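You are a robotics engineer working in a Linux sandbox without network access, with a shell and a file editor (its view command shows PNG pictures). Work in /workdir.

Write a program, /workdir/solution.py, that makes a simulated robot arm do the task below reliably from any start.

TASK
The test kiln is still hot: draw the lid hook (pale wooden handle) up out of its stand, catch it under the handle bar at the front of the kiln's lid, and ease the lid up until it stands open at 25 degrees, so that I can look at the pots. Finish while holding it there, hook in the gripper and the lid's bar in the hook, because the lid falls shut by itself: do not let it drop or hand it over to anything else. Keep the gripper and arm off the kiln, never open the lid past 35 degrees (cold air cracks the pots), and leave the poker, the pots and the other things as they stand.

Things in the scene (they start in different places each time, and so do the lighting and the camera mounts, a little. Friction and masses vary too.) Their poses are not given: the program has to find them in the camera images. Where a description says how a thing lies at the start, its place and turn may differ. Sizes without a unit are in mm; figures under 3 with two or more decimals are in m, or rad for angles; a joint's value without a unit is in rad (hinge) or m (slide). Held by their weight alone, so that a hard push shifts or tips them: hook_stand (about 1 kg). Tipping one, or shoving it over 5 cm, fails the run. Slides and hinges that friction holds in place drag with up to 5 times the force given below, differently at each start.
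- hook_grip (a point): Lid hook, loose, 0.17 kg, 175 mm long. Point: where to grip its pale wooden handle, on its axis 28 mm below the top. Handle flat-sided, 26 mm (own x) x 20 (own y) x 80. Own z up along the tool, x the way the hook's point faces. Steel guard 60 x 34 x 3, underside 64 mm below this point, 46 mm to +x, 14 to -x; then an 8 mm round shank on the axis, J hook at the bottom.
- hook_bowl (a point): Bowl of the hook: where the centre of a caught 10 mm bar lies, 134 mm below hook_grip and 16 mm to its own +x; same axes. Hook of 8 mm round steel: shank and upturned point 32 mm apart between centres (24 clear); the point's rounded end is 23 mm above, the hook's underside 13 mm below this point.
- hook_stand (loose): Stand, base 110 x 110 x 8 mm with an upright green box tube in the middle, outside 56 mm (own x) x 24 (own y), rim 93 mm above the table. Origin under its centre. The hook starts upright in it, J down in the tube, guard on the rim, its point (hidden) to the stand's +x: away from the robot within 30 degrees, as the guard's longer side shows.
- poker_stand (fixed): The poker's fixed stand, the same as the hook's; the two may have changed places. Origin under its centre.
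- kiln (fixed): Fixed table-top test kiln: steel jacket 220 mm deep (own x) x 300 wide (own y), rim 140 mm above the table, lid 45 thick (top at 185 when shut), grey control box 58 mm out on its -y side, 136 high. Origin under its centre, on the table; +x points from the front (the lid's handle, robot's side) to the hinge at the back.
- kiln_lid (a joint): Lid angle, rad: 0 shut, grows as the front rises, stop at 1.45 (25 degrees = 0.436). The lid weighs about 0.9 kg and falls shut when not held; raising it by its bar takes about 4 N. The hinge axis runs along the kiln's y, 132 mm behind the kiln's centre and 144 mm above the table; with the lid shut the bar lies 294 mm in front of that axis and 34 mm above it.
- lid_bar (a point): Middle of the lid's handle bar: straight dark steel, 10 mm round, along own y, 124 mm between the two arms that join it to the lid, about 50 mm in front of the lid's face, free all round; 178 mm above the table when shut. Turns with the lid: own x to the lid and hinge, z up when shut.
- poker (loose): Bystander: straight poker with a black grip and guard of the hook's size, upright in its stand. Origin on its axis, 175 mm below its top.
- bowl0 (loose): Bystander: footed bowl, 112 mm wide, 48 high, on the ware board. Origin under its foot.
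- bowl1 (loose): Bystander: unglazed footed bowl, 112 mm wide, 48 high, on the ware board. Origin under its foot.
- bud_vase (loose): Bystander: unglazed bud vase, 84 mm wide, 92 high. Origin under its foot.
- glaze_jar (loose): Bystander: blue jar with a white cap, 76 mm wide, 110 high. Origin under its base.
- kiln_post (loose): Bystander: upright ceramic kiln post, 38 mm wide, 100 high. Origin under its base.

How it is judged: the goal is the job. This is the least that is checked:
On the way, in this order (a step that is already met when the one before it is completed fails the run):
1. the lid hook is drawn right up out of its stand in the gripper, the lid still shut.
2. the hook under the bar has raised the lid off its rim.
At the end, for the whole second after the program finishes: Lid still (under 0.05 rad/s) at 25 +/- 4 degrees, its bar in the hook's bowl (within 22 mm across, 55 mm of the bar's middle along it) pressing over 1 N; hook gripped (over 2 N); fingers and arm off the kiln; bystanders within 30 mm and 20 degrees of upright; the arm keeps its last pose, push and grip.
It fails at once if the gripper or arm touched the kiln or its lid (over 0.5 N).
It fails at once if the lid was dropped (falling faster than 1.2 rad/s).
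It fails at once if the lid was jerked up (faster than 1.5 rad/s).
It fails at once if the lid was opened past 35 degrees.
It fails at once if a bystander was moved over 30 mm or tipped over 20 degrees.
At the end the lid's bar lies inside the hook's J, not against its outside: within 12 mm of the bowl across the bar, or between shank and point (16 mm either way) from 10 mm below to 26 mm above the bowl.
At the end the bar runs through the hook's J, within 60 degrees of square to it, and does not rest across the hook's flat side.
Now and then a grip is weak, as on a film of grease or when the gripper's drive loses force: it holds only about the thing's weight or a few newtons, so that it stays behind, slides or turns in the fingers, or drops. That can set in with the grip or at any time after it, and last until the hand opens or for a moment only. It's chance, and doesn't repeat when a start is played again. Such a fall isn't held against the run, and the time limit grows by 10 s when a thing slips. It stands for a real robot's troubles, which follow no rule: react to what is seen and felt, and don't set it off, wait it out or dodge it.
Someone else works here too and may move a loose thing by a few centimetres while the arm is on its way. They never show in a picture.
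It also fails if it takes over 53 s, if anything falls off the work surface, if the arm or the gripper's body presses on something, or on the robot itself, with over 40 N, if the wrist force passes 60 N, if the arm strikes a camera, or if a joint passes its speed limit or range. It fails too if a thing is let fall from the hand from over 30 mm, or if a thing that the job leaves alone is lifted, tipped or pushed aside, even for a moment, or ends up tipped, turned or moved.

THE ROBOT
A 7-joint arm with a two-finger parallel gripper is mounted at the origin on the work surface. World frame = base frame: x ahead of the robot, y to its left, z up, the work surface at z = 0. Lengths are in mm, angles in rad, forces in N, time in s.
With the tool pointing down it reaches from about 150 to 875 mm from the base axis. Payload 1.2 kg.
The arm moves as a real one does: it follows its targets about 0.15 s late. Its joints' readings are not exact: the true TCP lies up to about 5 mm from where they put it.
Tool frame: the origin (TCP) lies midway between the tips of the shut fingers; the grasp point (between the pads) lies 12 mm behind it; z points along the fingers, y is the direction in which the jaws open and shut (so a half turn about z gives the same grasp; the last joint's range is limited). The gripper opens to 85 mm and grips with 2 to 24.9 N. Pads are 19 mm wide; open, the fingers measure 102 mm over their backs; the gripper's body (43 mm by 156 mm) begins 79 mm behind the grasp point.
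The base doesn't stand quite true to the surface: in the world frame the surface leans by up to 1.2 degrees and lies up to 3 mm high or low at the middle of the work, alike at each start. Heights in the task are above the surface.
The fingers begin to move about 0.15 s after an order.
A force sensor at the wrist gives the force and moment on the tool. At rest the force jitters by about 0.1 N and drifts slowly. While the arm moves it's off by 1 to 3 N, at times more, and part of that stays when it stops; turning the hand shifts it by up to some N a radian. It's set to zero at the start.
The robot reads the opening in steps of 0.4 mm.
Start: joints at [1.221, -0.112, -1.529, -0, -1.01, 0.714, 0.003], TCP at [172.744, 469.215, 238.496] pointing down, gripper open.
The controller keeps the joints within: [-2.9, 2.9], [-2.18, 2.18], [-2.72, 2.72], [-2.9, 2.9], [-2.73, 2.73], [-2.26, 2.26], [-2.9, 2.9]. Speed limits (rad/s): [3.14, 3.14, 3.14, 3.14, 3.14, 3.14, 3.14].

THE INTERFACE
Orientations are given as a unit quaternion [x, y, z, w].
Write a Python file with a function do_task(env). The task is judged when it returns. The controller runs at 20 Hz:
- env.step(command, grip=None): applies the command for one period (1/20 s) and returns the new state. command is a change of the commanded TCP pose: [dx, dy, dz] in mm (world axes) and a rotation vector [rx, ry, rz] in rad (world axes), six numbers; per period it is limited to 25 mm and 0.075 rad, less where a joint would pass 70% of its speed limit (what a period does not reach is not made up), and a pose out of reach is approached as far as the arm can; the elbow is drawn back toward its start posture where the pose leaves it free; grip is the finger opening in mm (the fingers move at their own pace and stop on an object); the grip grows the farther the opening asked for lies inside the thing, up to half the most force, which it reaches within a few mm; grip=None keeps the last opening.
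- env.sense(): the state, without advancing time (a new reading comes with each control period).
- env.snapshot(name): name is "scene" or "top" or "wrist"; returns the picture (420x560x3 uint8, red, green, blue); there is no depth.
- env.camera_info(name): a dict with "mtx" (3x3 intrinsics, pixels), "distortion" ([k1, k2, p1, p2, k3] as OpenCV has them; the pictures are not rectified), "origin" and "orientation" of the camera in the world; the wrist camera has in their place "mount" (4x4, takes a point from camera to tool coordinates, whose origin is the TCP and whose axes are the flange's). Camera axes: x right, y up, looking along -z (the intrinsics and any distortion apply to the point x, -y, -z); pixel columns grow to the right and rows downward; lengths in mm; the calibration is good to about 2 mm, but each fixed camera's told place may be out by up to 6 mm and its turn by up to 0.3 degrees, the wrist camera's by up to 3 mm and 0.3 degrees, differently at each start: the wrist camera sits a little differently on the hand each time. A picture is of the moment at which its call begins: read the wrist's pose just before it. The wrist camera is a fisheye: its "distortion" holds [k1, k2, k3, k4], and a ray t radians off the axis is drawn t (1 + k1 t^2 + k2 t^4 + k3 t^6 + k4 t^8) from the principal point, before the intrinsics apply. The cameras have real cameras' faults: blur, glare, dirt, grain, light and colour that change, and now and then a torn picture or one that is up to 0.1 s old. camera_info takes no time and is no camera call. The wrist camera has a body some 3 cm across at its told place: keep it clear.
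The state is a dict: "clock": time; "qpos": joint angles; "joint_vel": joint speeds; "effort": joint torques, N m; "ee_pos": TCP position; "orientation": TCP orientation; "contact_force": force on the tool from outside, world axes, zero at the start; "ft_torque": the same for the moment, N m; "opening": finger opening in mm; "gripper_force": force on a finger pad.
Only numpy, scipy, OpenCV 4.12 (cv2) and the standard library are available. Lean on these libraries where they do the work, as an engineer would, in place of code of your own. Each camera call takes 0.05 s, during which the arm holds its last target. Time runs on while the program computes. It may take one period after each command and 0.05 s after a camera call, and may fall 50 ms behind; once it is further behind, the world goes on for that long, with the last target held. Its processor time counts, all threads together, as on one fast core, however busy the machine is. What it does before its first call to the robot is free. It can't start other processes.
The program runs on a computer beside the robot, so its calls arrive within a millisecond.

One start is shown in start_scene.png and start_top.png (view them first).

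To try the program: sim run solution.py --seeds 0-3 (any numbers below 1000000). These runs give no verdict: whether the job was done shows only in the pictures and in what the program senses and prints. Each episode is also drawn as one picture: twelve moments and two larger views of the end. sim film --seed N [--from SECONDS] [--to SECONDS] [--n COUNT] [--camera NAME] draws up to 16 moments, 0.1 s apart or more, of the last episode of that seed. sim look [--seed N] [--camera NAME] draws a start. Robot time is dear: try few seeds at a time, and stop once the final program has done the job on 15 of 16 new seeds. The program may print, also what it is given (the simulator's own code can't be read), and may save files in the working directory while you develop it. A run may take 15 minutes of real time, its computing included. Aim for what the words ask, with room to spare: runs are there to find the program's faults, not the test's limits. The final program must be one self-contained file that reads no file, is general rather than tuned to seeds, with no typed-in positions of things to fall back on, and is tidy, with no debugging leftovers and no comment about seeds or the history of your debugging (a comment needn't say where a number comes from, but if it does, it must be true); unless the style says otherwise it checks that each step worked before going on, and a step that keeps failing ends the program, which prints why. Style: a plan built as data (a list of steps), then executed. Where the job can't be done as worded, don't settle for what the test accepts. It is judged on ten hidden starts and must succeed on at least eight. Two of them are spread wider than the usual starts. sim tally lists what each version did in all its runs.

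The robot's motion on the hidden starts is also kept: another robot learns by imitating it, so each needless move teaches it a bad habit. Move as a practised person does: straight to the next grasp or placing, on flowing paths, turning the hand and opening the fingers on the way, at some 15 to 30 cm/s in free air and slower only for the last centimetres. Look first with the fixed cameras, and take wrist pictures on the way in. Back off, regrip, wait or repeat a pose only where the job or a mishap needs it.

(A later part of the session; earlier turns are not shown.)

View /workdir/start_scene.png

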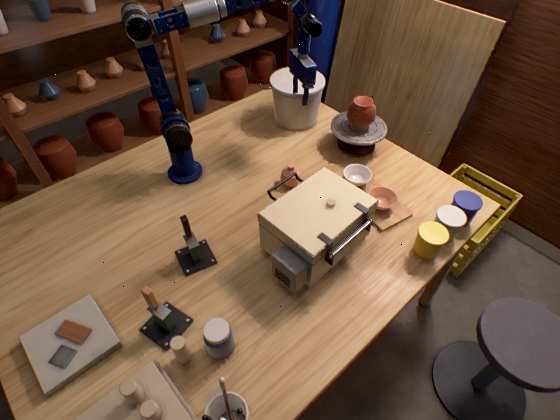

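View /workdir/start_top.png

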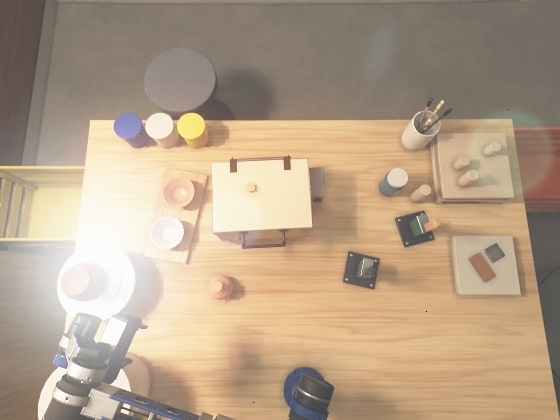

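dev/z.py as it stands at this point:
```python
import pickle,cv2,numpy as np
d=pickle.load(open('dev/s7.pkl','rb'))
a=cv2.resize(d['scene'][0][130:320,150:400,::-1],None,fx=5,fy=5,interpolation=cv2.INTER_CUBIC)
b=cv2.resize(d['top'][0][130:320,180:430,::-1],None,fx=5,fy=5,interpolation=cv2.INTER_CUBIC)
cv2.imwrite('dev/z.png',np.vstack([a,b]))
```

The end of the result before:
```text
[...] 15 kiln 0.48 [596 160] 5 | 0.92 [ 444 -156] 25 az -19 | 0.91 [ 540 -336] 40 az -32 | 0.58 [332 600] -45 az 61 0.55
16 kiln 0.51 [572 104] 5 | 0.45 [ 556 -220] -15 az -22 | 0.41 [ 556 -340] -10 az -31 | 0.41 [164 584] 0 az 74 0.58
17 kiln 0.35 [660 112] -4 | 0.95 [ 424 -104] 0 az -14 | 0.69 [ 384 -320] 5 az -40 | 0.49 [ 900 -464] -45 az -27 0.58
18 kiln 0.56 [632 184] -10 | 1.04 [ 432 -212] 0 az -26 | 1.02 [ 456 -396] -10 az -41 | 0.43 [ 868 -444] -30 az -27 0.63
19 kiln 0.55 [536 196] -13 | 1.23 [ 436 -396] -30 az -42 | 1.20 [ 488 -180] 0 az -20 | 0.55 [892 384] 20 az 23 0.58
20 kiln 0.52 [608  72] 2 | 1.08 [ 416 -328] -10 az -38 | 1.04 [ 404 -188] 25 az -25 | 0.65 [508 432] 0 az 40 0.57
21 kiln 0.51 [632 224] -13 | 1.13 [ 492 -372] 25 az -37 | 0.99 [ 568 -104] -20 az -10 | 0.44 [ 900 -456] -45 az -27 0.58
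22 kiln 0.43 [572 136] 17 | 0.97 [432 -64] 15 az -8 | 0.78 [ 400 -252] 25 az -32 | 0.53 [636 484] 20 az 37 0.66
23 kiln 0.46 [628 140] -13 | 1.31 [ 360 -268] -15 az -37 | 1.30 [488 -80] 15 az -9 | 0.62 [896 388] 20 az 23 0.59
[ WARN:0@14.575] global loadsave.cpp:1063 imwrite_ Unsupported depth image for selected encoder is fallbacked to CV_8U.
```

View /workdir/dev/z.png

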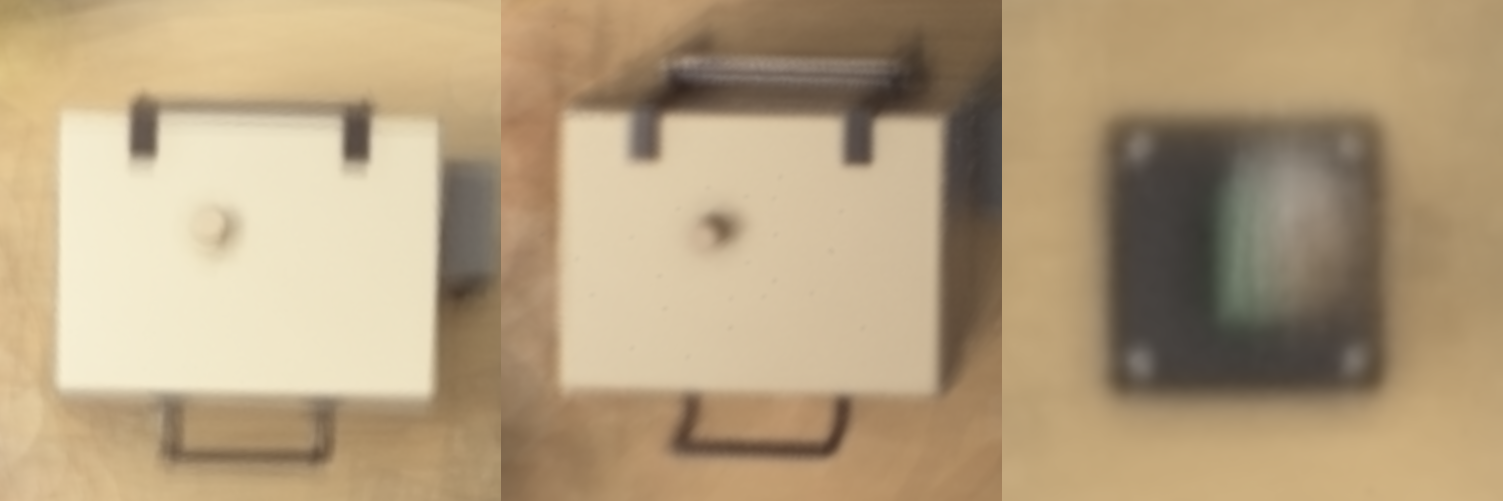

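```bash
cd /workdir; cat > dev/explore.py <<'E'
import numpy as np, cv2, pickle
from scipy.spatial.transform import Rotation as Rot
def do_task(env):
    s=env.sense(); p=s['ee_pos'].copy(); R=Rot.from_quat(s['orientation']); log=[];pics=[]
    def down(a): return Rot.from_euler('z',a)*Rot.from_euler('x',np.pi)
    def snap():
        s=env.sense(); pics.append((env.snapshot('wrist'),env.camera_info('wrist'),s))
    def mv(q,Rq,T,grip=None,every=0,rv=None):
        nonlocal p,R
        n=int(T*20); p0=p.copy(); R0=R
        if rv is None: rv=(Rq*R0.inv()).as_rotvec()
        for i in range(1,n+1):
            u=i/n; u=u*u*(3-2*u); pn=p0+(np.array(q)-p0)*u; Rn=Rot.from_rotvec(rv*u)*R0
            s=env.step(np.r_[pn-p,(Rn*R.inv()).as_rotvec()],grip); p,R=pn,Rn
            log.append((s,p,R.as_quat()))
            if every and i%every==0: snap()
    a=np.radians(20); h=np.array([428,-228])-16*np.array([np.cos(a),np.sin(a)])
    Rh=down(a+np.pi/2)
    mv([*h,260],Rh,3.5,60,10); mv(p,R,.6); snap()
    mv([*h,205],Rh,.7);mv(p,R,.5); snap()
    mv([*h,145],Rh,1);mv(p,R,.5); snap()
    mv(p,R,1.2,10); snap()
    mv([*h,350],Rh,2,every=10);mv(p,R,.5); snap()
    k=np.radians(-7); u=np.array([np.cos(k),np.sin(k)]); b=np.array([572,148])-162*u; Rk=down(k+np.pi/2)
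    mv([*(b-65*u),350],Rk,2,every=10);mv(p,R,.5); snap()
    mv([*(b-65*u),258],Rk,1);mv(p,R,.5); snap()
    mv([*(b-16*u),258],Rk,1);mv(p,R,.5); snap()
    mv([*(b-16*u),310],Rk,1.5);mv(p,R,.5); snap()
    mv([*(b+26*u),421],Rk,2);mv(p,R,.5); snap()
    pickle.dump((log,pics),open('/workdir/dev/ex.pkl','wb'))
E
sim run dev/explore.py --seeds 7 --film; cat > dev/z.py <<'E'
import pickle,cv2,numpy as np
from scipy.spatial.transform import Rotation as Rot
np.set_printoptions(precision=2,suppress=True,linewidth=220)
log,pics=pickle.load(open('dev/ex.pkl','rb'))
for s,p,q in log[::5]:
    print('%.2f'%s['clock'],p.round(0),s['ee_pos']-p,np.degrees((Rot.from_quat(s['orientation'])*Rot.from_quat(q).inv()).as_rotvec()).round(1),s['qpos'],s['contact_force'],s['ft_torque'],round(s['opening'],1),round(s['gripper_force'],1))
print(len(pics))
ims=[pics[i][0][...,::-1] for i in [4,5,7,8,9,10,15,17,20,21,22,24]]
cv2.imwrite('dev/z.png',np.vstack([np.hstack(ims[r*3:r*3+3]) for r in range(4)]))
E
python3 dev/z.py
```

View /workdir/dev/z.png

```text
seed 7: ran (23.05 s)
  peaks (forces smoothed over 0.04 s; joint_speed as a share of its limit): {'wrist_N': 6.42, 'joint_speed': 0.41}
seed 7 drawn, picture: /workdir/pics/film_27_7.png
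1 run
0.05 [172. 466. 234.] [-0.12  0.48 -0.01] [ 0.  -0.   0.1] [ 1.22 -0.11 -1.53  0.   -1.02  0.71  0.  ] [0.22 0.38 0.  ] [ 0.01 -0.01  0.  ] 84.6 0.0
0.30 [177. 452. 234.] [-3.6  12.14  2.48] [ 0.3 -0.2  2.1] [ 1.21 -0.12 -1.54  0.   -1.02  0.71  0.01] [ 0.25 -0.14  0.41] [ 0.03 -0.    0.01] 70.6 0.0
0.60 [188. 420. 236.] [-4.87 15.57  4.43] [ 0.3 -0.3  3. ] [ 1.18 -0.18 -1.58 -0.   -1.04  0.7   0.07] [-0.87 -0.4  -0.75] [-0.    0.01 -0.  ] 60.1 0.0
0.85 [204. 373. 237.] [-7.8  29.22  3.9 ] [ 0.5 -0.5  5.5] [ 1.12 -0.24 -1.63 -0.   -1.07  0.69  0.13] [-0.2   0.01  0.15] [ 0.03 -0.01 -0.  ] 60.1 0.0
1.15 [224. 315. 239.] [-7.32 24.8   4.6 ] [ 0.1 -0.4  4.8] [ 1.01 -0.35 -1.71 -0.   -1.11  0.68  0.24] [ 1.44  0.25 -1.47] [-0.04  0.02 -0.  ] 60.1 0.0
1.40 [247. 248. 242.] [-11.67  40.44   3.92] [ 0.3 -0.7  7.6] [ 0.9  -0.44 -1.76 -0.   -1.15  0.67  0.3 ] [ 0.67 -0.61 -1.56] [ 0.01 -0.03 -0.01] 60.1 0.0
1.70 [272. 176. 245.] [-7.94 29.79  4.46] [-0.1 -0.7  5.6] [ 0.68 -0.53 -1.81 -0.01 -1.2   0.66  0.37] [ 0.88 -0.95  0.19] [0.01 0.03 0.  ] 60.1 0.0
1.95 [298. 101. 247.] [-12.78  44.63   3.81] [-0.1 -0.7  8.2] [ 0.49 -0.57 -1.83 -0.01 -1.22  0.66  0.4 ] [ 1.89  1.2  -2.84] [-0.02  0.01 -0.  ] 60.1 0.0
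2.25 [323.  27. 250.] [-9.9  28.73  1.65] [-0.7 -0.5  5.4] [ 0.2  -0.58 -1.83 -0.02 -1.23  0.66  0.42] [-2.13 -4.05 -0.34] [-0.29 -0.05  0.  ] 60.1 0.0
2.50 [347. -43. 253.] [-14.52  41.6    1.23] [-0.4 -0.3  7.8] [ 0.01 -0.54 -1.8  -0.01 -1.21  0.67  0.43] [ 2.1  -0.3  -1.12] [-0.02  0.01  0.01] 60.1 0.0
2.80 [ 369. -107.  255.] [-9.89 26.16  1.73] [-0.7 -0.3  4.6] [-0.2  -0.45 -1.74 -0.01 -1.16  0.68  0.49] [-0.12 -2.1  -0.6 ] [-0.1  -0.04  0.01] 60.1 0.0
3.05 [ 388. -161.  257.] [-11.11  32.89   1.88] [-0.6 -0.2  6. ] [-0.31 -0.37 -1.69 -0.01 -1.13  0.69  0.55] [ 0.17 -0.59 -0.59] [-0.03 -0.01  0.02] 60.1 0.0
3.35 [ 402. -202.  259.] [-7.43 17.55  2.31] [-0.7 -0.   2.8] [-0.42 -0.28 -1.62 -0.01 -1.09  0.71  0.64] [-0.47 -1.97 -0.07] [-0.1   0.    0.01] 60.1 0.0
3.60 [ 411. -227.  260.] [-2.52 16.95  3.97] [-0.7 -0.2  2.8] [-0.46 -0.22 -1.57 -0.01 -1.07  0.72  0.69] [-0.5   0.45 -0.64] [-0.02 -0.03  0.02] 60.1 0.0
3.90 [ 413. -233.  260.] [-0.37  3.13  4.44] [-0.7 -0.1  0.3] [-0.5  -0.18 -1.54 -0.01 -1.05  0.73  0.72] [-1.31 -1.39  0.36] [-0.06  0.03  0.02] 60.1 0.0
4.15 [ 413. -233.  260.] [1.63 4.73 4.73] [-0.6 -0.1  0.4] [-0.49 -0.18 -1.54 -0.01 -1.05  0.73  0.72] [-1.42 -1.14  0.02] [-0.03  0.02  0.02] 60.1 0.0
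4.40 [ 413. -233.  260.] [1.22 3.81 4.75] [-0.6 -0.1  0.3] [-0.5  -0.18 -1.54 -0.01 -1.05  0.73  0.72] [-0.66 -1.04 -0.21] [-0.01  0.01  0.02] 60.1 0.0
4.70 [ 413. -233.  249.] [ 1.52  2.5  15.44] [-0.7 -0.2  0.2] [-0.5  -0.18 -1.54 -0.01 -1.05  0.73  0.72] [-0.74 -1.16  0.94] [-0.02  0.03  0.02] 60.1 0.0
4.95 [ 413. -233.  221.] [ 1.46  2.35 20.92] [-0.7 -0.1  0.2] [-0.5  -0.18 -1.58 -0.01 -1.04  0.7   0.72] [-0.7  -1.12  0.29] [-0.03  0.02  0.02] 60.1 0.0
5.20 [ 413. -233.  205.] [ 0.6   2.82 11.51] [-0.6 -0.1  0.2] [-0.5  -0.18 -1.63 -0.01 -1.03  0.66  0.72] [-0.85 -1.27 -0.13] [-0.03  0.03  0.03] 60.1 0.0
5.45 [ 413. -233.  205.] [0.78 2.71 5.47] [-0.7 -0.1  0.2] [-0.5  -0.18 -1.64 -0.01 -1.02  0.65  0.72] [-0.86 -0.8   0.24] [-0.02  0.02  0.02] 60.1 0.0
5.70 [ 413. -233.  205.] [0.79 2.71 5.1 ] [-0.7 -0.1  0.2] [-0.5  -0.18 -1.64 -0.01 -1.02  0.65  0.72] [-0.62 -1.12 -0.3 ] [-0.03  0.02  0.01] 60.1 0.0
6.00 [ 413. -233.  196.] [ 0.86  2.66 11.31] [-0.7 -0.1  0.2] [-0.5  -0.18 -1.65 -0.01 -1.02  0.65  0.72] [-0.75 -1.16  0.06] [-0.02  0.02  0.02] 60.1 0.0
6.25 [ 413. -233.  175.] [ 0.72  2.75 16.27] [-0.7 -0.1  0.2] [-0.5  -0.18 -1.68 -0.01 -1.01  0.63  0.72] [-1.26  0.01  0.69] [-0.03  0.03  0.02] 60.1 0.0
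6.50 [ 413. -233.  154.] [ 0.62  2.81 15.38] [-0.6 -0.   0.2] [-0.5  -0.17 -1.71 -0.01 -1.    0.6   0.72] [-1.07 -0.88  0.6 ] [-0.02  0.02  0.02] 60.1 0.0
6.75 [ 413. -233.  145.] [0.54 2.86 8.45] [-0.6 -0.   0.2] [-0.5  -0.17 -1.74 -0.01 -0.99  0.57  0.72] [-1.43 -1.6  -0.22] [-0.02  0.02  0.02] 60.1 0.0
7.00 [ 413. -233.  145.] [0.78 2.73 5.  ] [-0.7 -0.1  0.2] [-0.5  -0.16 -1.75 -0.01 -0.98  0.57  0.72] [-1.   -1.13  0.03] [-0.03  0.02  0.01] 60.1 0.0
7.25 [ 413. -233.  145.] [0.77 2.73 4.82] [-0.7 -0.1  0.2] [-0.5  -0.16 -1.75 -0.01 -0.98  0.57  0.72] [-0.82 -1.1   0.11] [-0.03  0.02  0.02] 60.1 0.0
7.55 [ 413. -233.  145.] [0.75 2.74 4.72] [-0.7 -0.1  0.2] [-0.5  -0.16 -1.75 -0.01 -0.98  0.57  0.72] [-0.86 -1.3   0.05] [-0.02  0.02  0.02] 51.8 0.0
7.80 [ 413. -233.  145.] [0.53 2.7  4.81] [-0.6 -0.   0.3] [-0.5  -0.16 -1.75 -0.01 -0.98  0.57  0.72] [-0.64 -0.99  1.2 ] [-0.02  0.03  0.02] 26.3 12.3
8.05 [ 413. -233.  145.] [0.55 2.68 4.77] [-0.7 -0.1  0.4] [-0.5  -0.16 -1.75 -0.01 -0.98  0.57  0.72] [-1.14 -0.93  1.14] [-0.01  0.01  0.02] 26.3 12.4
8.30 [ 413. -233.  145.] [0.54 2.73 4.77] [-0.6 -0.   0.3] [-0.5  -0.16 -1.75 -0.01 -0.98  0.57  0.72] [-1.13 -0.98  0.62] [ 0.01 -0.01  0.03] 26.3 12.4
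8.60 [ 413. -233.  145.] [0.54 2.81 4.4 ] [-0.6 -0.   0.2] [-0.5  -0.16 -1.75 -0.01 -0.98  0.57  0.72] [-1.06 -1.21  0.84] [ 0.01 -0.    0.02] 26.3 12.4
8.85 [ 413. -233.  157.] [-0.73  3.63 -7.23] [-0.5  0.2 -0.2] [-0.5  -0.16 -1.74 -0.01 -0.98  0.57  0.73] [-0.03 -0.7  -1.9 ] [-0.02 -0.02  0.02] 26.3 12.3
9.15 [ 413. -233.  183.] [ 0.7   2.89 -7.7 ] [-0.6 -0.   0.1] [-0.5  -0.17 -1.7  -0.01 -1.    0.61  0.72] [ 0.49 -1.11 -1.59] [0.   0.03 0.02] 26.3 12.3
9.40 [ 413. -233.  217.] [  0.38   3.01 -14.76] [-0.6  0.   0.1] [-0.5  -0.18 -1.66 -0.01 -1.02  0.64  0.72] [-1.29 -0.73 -1.96] [-0.03  0.03  0.01] 26.3 12.3
9.70 [ 413. -233.  255.] [ 0.97  2.71 -9.74] [-0.7 -0.1  0.1] [-0.5  -0.18 -1.58 -0.01 -1.04  0.7   0.72] [-0.93 -0.61 -1.06] [-0.03  0.02  0.03] 26.3 12.3
9.95 [ 413. -233.  292.] [  0.09   3.3  -13.79] [-0.7 -0.1  0.2] [-0.5  -0.18 -1.51 -0.01 -1.05  0.75  0.72] [-0.37 -1.78 -0.88] [-0.02  0.03  0.02] 26.3 12.3
10.25 [ 413. -233.  324.] [ 0.62  2.94 -5.81] [-0.7 -0.2  0.2] [-0.5  -0.17 -1.43 -0.01 -1.07  0.81  0.72] [-0.77 -0.29 -1.57] [-0.03  0.02  0.02] 26.3 12.3
10.50 [ 413. -233.  344.] [ 0.81  2.78 -5.58] [-0.7 -0.1  0.2] [-0.5  -0.16 -1.38 -0.01 -1.07  0.85  0.72] [-0.7  -1.59 -1.09] [-0.02  0.03  0.02] 26.3 12.3
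10.80 [ 413. -233.  350.] [0.77 2.79 3.61] [-0.7 -0.1  0.2] [-0.5  -0.16 -1.34 -0.01 -1.08  0.87  0.72] [-1.44 -1.02 -1.56] [-0.02  0.03  0.01] 26.3 12.3
11.05 [ 413. -233.  350.] [0.58 2.9  4.42] [-0.6 -0.   0.2] [-0.5  -0.15 -1.34 -0.01 -1.08  0.87  0.72] [-0.68 -0.73 -1.57] [-0.02  0.03  0.02] 26.3 12.3
11.35 [ 413. -233.  350.] [0.67 2.16 4.51] [-0.6 -0.   0.2] [-0.5  -0.15 -1.34 -0.01 -1.08  0.87  0.72] [-1.07 -0.91 -1.47] [-0.02  0.03  0.02] 26.3 12.3
11.60 [ 409. -209.  350.] [  2.76 -17.83   6.02] [-1.  -0.1  0.7] [-0.49 -0.17 -1.35 -0.02 -1.08  0.87  0.75] [-0.86 -2.38 -0.85] [-0.14  0.06  0.01] 26.3 12.3
11.90 [ 401. -158.  350.] [  4.62 -18.64   6.44] [-0.6  0.   1.7] [-0.4  -0.23 -1.39 -0.01 -1.11  0.86  0.88] [-1.94  0.94 -0.59] [-0.04  0.04  0.01] 26.3 12.3
12.15 [390. -89. 350.] [  7.22 -38.18   6.39] [-0.9  0.   2.3] [-0.29 -0.29 -1.44 -0.02 -1.14  0.85  1.05] [-1.74 -1.06 -1.47] [-0.11  0.07  0.03] 26.3 12.3
12.45 [377. -14. 350.] [  7.03 -25.15   6.84] [-0.5 -0.   2.6] [-0.09 -0.36 -1.48 -0.01 -1.17  0.84  1.34] [-1.31  0.29 -0.33] [0.28 0.04 0.02] 26.3 12.4
12.70 [365.  60. 350.] [  9.44 -37.1    6.72] [-0.6 -0.2  3.1] [ 0.08 -0.38 -1.5  -0.01 -1.18  0.84  1.58] [-2.28 -0.73 -1.01] [-0.03 -0.01  0.06] 26.3 12.3
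13.00 [355. 123. 350.] [  4.08 -19.3    5.35] [-0.5  0.1  2.4] [ 0.29 -0.38 -1.5  -0.01 -1.18  0.84  1.88] [-0.83  0.69 -1.5 ] [0.17 0.08 0.04] 26.3 12.3
13.25 [349. 164. 350.] [  3.64 -18.9    4.23] [-0.6  0.2  1.4] [ 0.4  -0.36 -1.49 -0.01 -1.18  0.84  2.06] [-1.    0.38 -1.74] [0.01 0.03 0.02] 26.3 12.3
13.55 [347. 176. 350.] [-0.39  1.39  4.24] [-0.6  0.3  0.7] [ 0.48 -0.34 -1.48 -0.01 -1.17  0.85  2.16] [-1.35 -0.93 -1.95] [0.04 0.05 0.02] 26.3 12.3
13.80 [347. 176. 350.] [0.24 3.02 4.64] [-0.6  0.2  0.3] [ 0.49 -0.34 -1.48 -0.01 -1.17  0.85  2.17] [-1.03 -0.71 -1.4 ] [-0.01  0.03  0.02] 26.3 12.3
14.10 [347. 176. 349.] [0.53 3.09 5.33] [-0.6  0.2  0.2] [ 0.49 -0.34 -1.48 -0.01 -1.17  0.85  2.17] [-0.99 -0.9  -1.69] [-0.    0.03  0.02] 26.3 12.3
14.35 [347. 176. 330.] [ 2.26  3.82 18.63] [-0.5  0.   0.2] [ 0.49 -0.34 -1.49 -0.01 -1.16  0.83  2.17] [-0.52 -1.19 -1.5 ] [0.01 0.   0.02] 26.3 12.3
14.60 [347. 176. 297.] [ 1.17  3.02 23.26] [-0.6  0.2  0.2] [ 0.49 -0.36 -1.56 -0.01 -1.16  0.79  2.17] [-1.19  0.01 -1.99] [-0.01  0.04  0.01] 26.3 12.3
14.85 [347. 176. 268.] [ 0.92  2.77 19.9 ] [-0.7  0.3  0.2] [ 0.49 -0.37 -1.63 -0.01 -1.15  0.74  2.17] [-0.11 -0.39 -1.03] [-0.01  0.03  0.02] 26.3 12.3
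15.10 [347. 176. 258.] [0.68 2.61 7.98] [-0.7  0.3  0.2] [ 0.49 -0.38 -1.68 -0.01 -1.14  0.71  2.17] [-0.91 -0.46 -1.04] [-0.01  0.03  0.02] 26.3 12.3
15.35 [347. 176. 258.] [0.89 2.85 5.09] [-0.6  0.2  0.2] [ 0.49 -0.38 -1.68 -0.01 -1.14  0.7   2.17] [-1.02 -1.03 -1.54] [-0.01  0.03  0.02] 26.3 12.3
15.65 [347. 176. 258.] [0.55 2.96 4.91] [-0.6  0.2  0.2] [ 0.49 -0.38 -1.69 -0.01 -1.14  0.7   2.17] [-1.09 -0.73 -1.3 ] [-0.01  0.03  0.02] 26.3 12.3
15.90 [357. 174. 258.] [-7.29  2.93  3.08] [-0.7  0.4  0.2] [ 0.48 -0.37 -1.68 -0.01 -1.14  0.7   2.17] [-1.35 -0.42 -1.63] [0.   0.06 0.02] 26.3 12.3
16.15 [375. 172. 258.] [-9.3   4.04  3.88] [-0.6  0.2  0.2] [ 0.46 -0.34 -1.66 -0.01 -1.12  0.71  2.15] [-1.13 -0.05 -0.72] [0.   0.03 0.02] 26.3 12.3
16.40 [390. 170. 258.] [-7.41  3.88  4.43] [-0.6  0.2  0.2] [ 0.44 -0.3  -1.63 -0.01 -1.11  0.71  2.13] [-1.39 -1.25 -1.3 ] [-0.    0.02  0.01] 26.3 12.3
16.65 [395. 170. 258.] [-0.01  0.62  4.54] [-0.7  0.2 -0.2] [ 0.42 -0.28 -1.61 -0.01 -1.09  0.72  2.11] [-0.47 -0.82 -1.1 ] [-0.06 -0.01  0.02] 26.3 12.3
16.90 [395. 170. 258.] [0.86 2.13 4.73] [-0.6  0.2  0.1] [ 0.42 -0.27 -1.61 -0.01 -1.09  0.72  2.11] [-1.05 -0.79 -1.49] [0.   0.03 0.01] 26.3 12.3
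17.20 [395. 170. 258.] [0.71 2.69 4.56] [-0.6  0.2  0.2] [ 0.42 -0.27 -1.61 -0.01 -1.09  0.72  2.11] [-0.96 -0.81 -1.55] [-0.    0.03  0.01] 26.3 12.3
17.45 [395. 170. 263.] [0.96 2.99 1.36] [-0.6  0.2  0.2] [ 0.42 -0.27 -1.61 -0.01 -1.09  0.72  2.11] [-0.97 -1.2  -1.72] [-0.01  0.04  0.02] 26.3 12.3
17.70 [395. 170. 274.] [ 0.88  2.96 -1.21] [-0.6  0.2  0.2] [ 0.42 -0.27 -1.59 -0.01 -1.1   0.73  2.11] [-0.97 -0.71 -1.85] [-0.01  0.03  0.02] 26.3 12.3
17.95 [395. 170. 287.] [ 0.76  2.92 -2.27] [-0.6  0.2  0.2] [ 0.42 -0.27 -1.57 -0.01 -1.1   0.75  2.11] [-0.28 -0.29 -1.6 ] [-0.01  0.03  0.02] 26.3 12.3
18.20 [395. 170. 299.] [ 0.72  2.92 -1.78] [-0.6  0.2  0.2] [ 0.42 -0.27 -1.54 -0.01 -1.11  0.77  2.11] [-0.6  -0.95 -1.46] [-0.01  0.04  0.02] 26.3 12.3
18.45 [395. 170. 307.] [ 0.79  2.73 -0.84] [-0.6  0.3  0.2] [ 0.42 -0.26 -1.52 -0.01 -1.11  0.78  2.11] [-0.66 -0.81 -6.02] [ 0.04 -0.16  0.03] 26.3 12.3
18.70 [395. 170. 310.] [1.24 2.31 2.82] [-0.6  0.3  0.1] [ 0.42 -0.26 -1.5  -0.01 -1.11  0.79  2.11] [-0.19 -0.67 -6.04] [ 0.06 -0.29  0.03] 26.3 12.4
18.95 [395. 170. 310.] [1.1  2.73 4.35] [-0.6  0.2  0.1] [ 0.42 -0.26 -1.5  -0.01 -1.11  0.8   2.11] [ 0.33 -0.72 -5.85] [ 0.04 -0.37  0.03] 26.3 12.4
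19.25 [395. 170. 310.] [0.92 2.91 4.34] [-0.6  0.2  0.2] [ 0.42 -0.26 -1.5  -0.01 -1.11  0.8   2.11] [ 0.67 -1.02 -6.04] [ 0.04 -0.42  0.04] 26.3 12.4
19.50 [398. 169. 317.] [-1.18  3.36  0.62] [-0.6  0.2  0.2] [ 0.42 -0.26 -1.49 -0.01 -1.11  0.8   2.11] [-0.02 -1.   -6.97] [ 0.01 -0.42  0.04] 26.3 12.4
19.75 [403. 169. 331.] [-3.9   3.26 -3.54] [-0.7  0.5  0.2] [ 0.42 -0.24 -1.46 -0.01 -1.11  0.82  2.1 ] [-0.47 -1.18 -5.74] [ 0.01 -0.06  0.02] 26.3 12.3
20.00 [410. 168. 349.] [-5.51  2.88 -5.97] [-0.7  0.6  0.2] [ 0.41 -0.22 -1.42 -0.01 -1.11  0.85  2.1 ] [-1.39 -0.59 -5.83] [0.06 0.11 0.02] 26.3 12.3
20.25 [418. 167. 370.] [-6.36  3.58 -7.03] [-0.8  0.6 -0. ] [ 0.4  -0.2  -1.36 -0.01 -1.11  0.89  2.09] [-2.2  -0.26 -5.25] [-0.12  0.52  0.  ] 25.9 12.4
20.50 [425. 166. 390.] [-4.93  4.87 -6.17] [-0.6  0.4  0.3] [ 0.4  -0.17 -1.29 -0.01 -1.11  0.92  2.08] [-3.7  -0.68 -5.74] [0.06 0.64 0.01] 25.9 12.5
20.75 [432. 165. 407.] [-2.97  3.86 -4.12] [-0.6  0.2  0.2] [ 0.39 -0.14 -1.23 -0.01 -1.1   0.96  2.07] [-2.56 -0.22 -4.77] [0.12 0.61 0.01] 25.9 12.5
21.00 [436. 165. 418.] [-0.67  3.19 -0.78] [-0.6  0.1  0.4] [ 0.38 -0.12 -1.19 -0.01 -1.09  0.99  2.06] [-1.86  0.25 -5.28] [0.12 0.39 0.02] 25.9 12.5
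21.25 [437. 165. 421.] [1.17 2.74 3.63] [-0.6  0.1  0.3] [ 0.38 -0.11 -1.16 -0.01 -1.09  1.01  2.06] [-1.3  -0.42 -5.33] [0.11 0.17 0.02] 25.9 12.4
21.50 [437. 165. 421.] [1.32 2.7  4.58] [-0.6  0.1  0.2] [ 0.38 -0.11 -1.16 -0.01 -1.09  1.01  2.06] [-1.46 -0.56 -5.55] [0.1  0.11 0.02] 25.9 12.4
25
```

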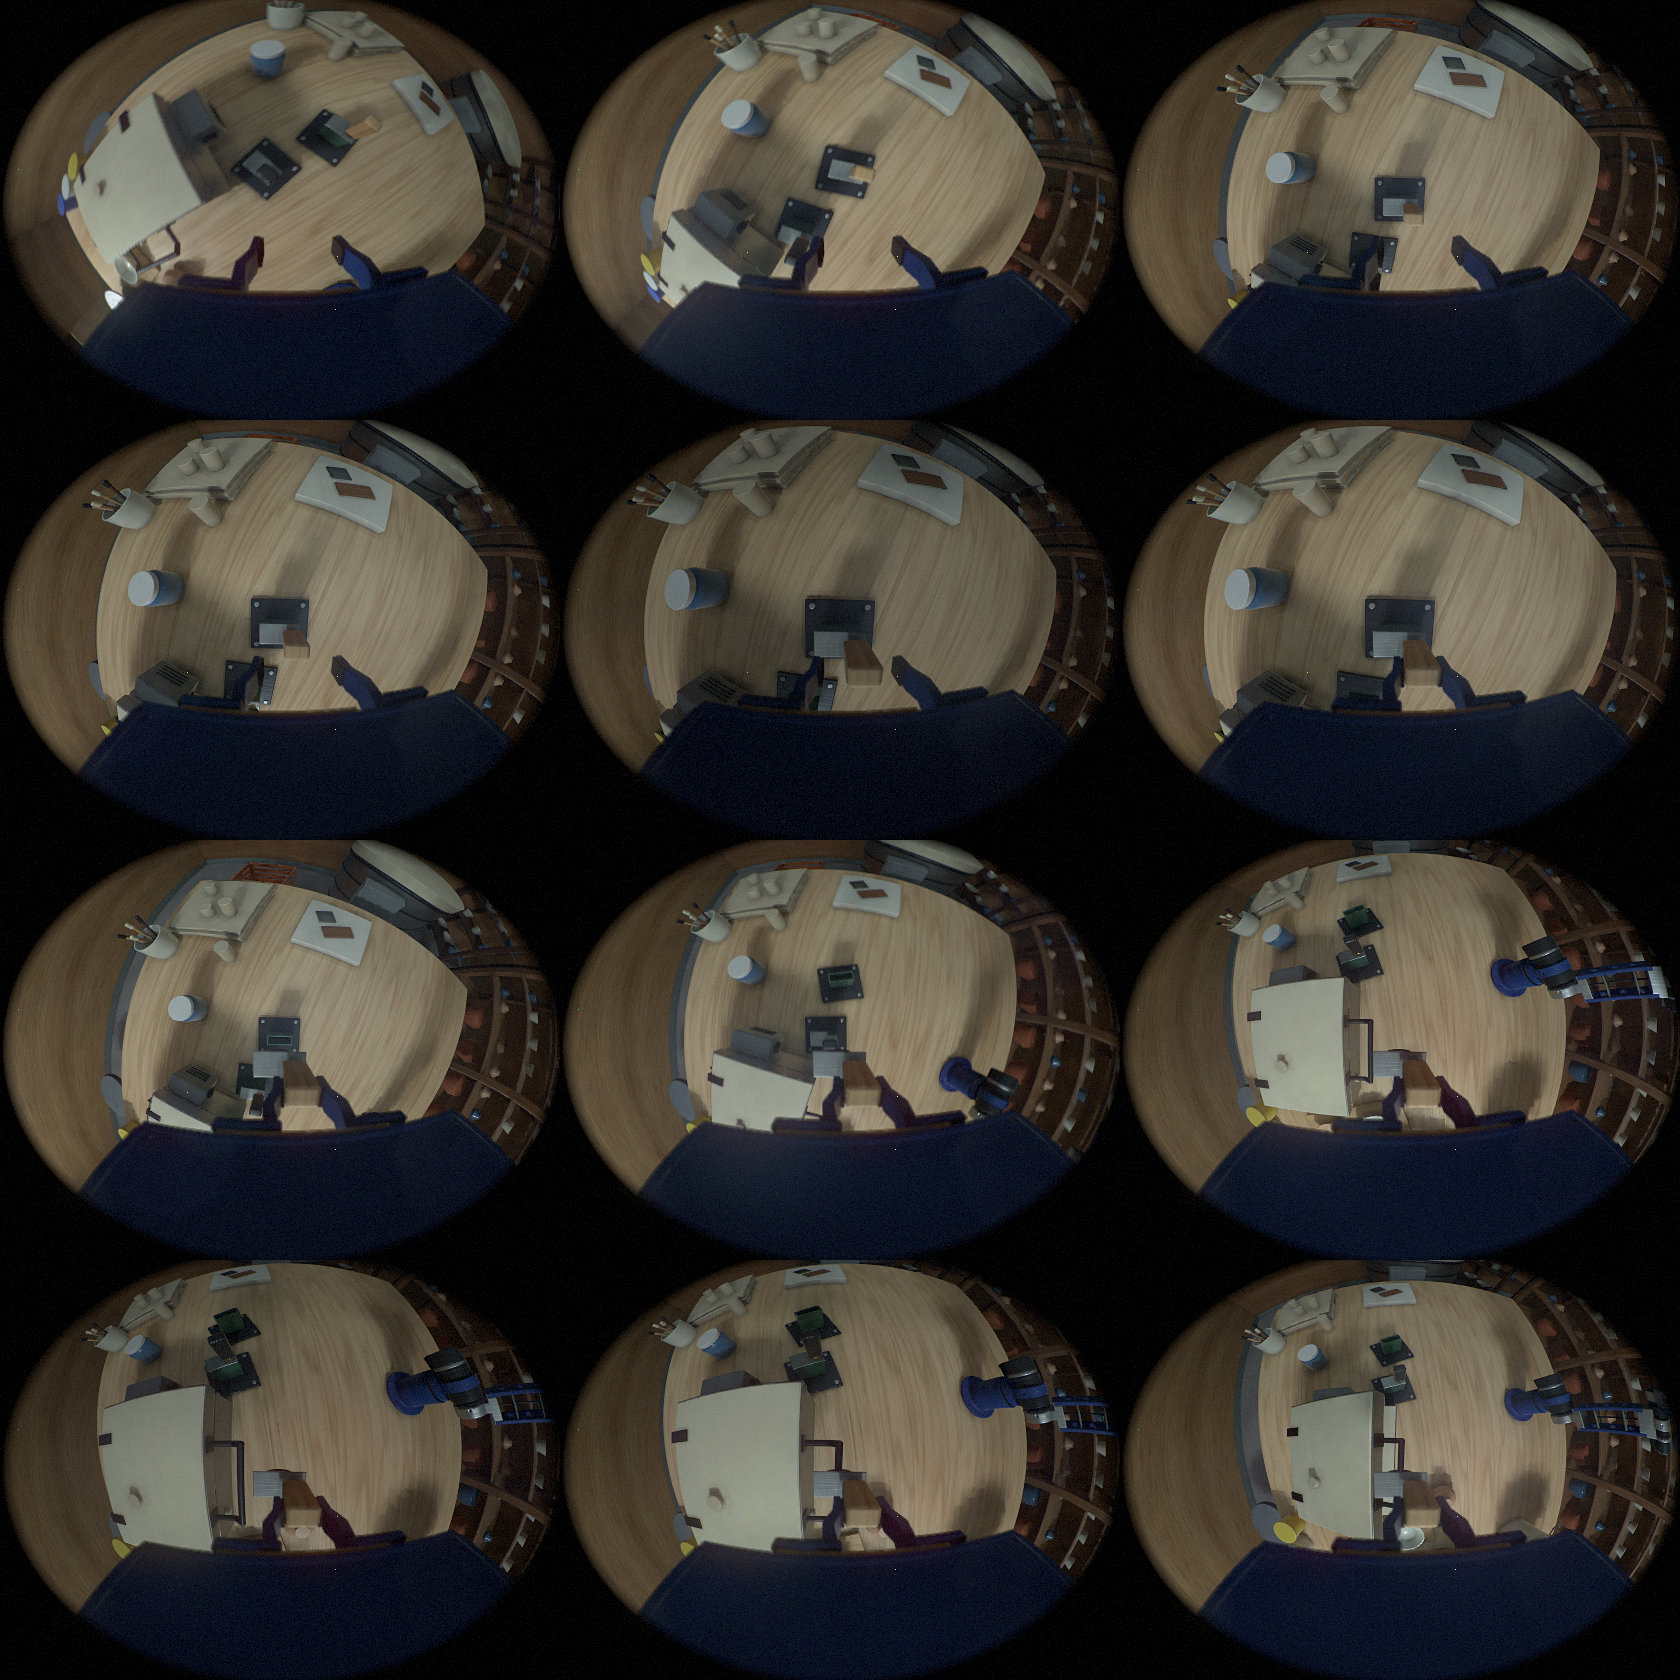

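View /workdir/pics/film_27_7.png

```bash
cd /workdir; cat > dev/z.py <<'E'
import pickle,cv2,numpy as np
log,pics=pickle.load(open('dev/ex.pkl','rb'))
ims=[cv2.resize((255*(pics[i][0][160:300,200:380,::-1]/200.)**.7).clip(0,255).astype(np.uint8),None,fx=4,fy=4,interpolation=cv2.INTER_CUBIC) for i in [8,9,10,20,21,22]]
cv2.imwrite('dev/z.png',np.vstack([np.hstack(ims[r*2:r*2+2]) for r in range(3)]))
E
python3 dev/z.py
```

View /workdir/dev/z.png

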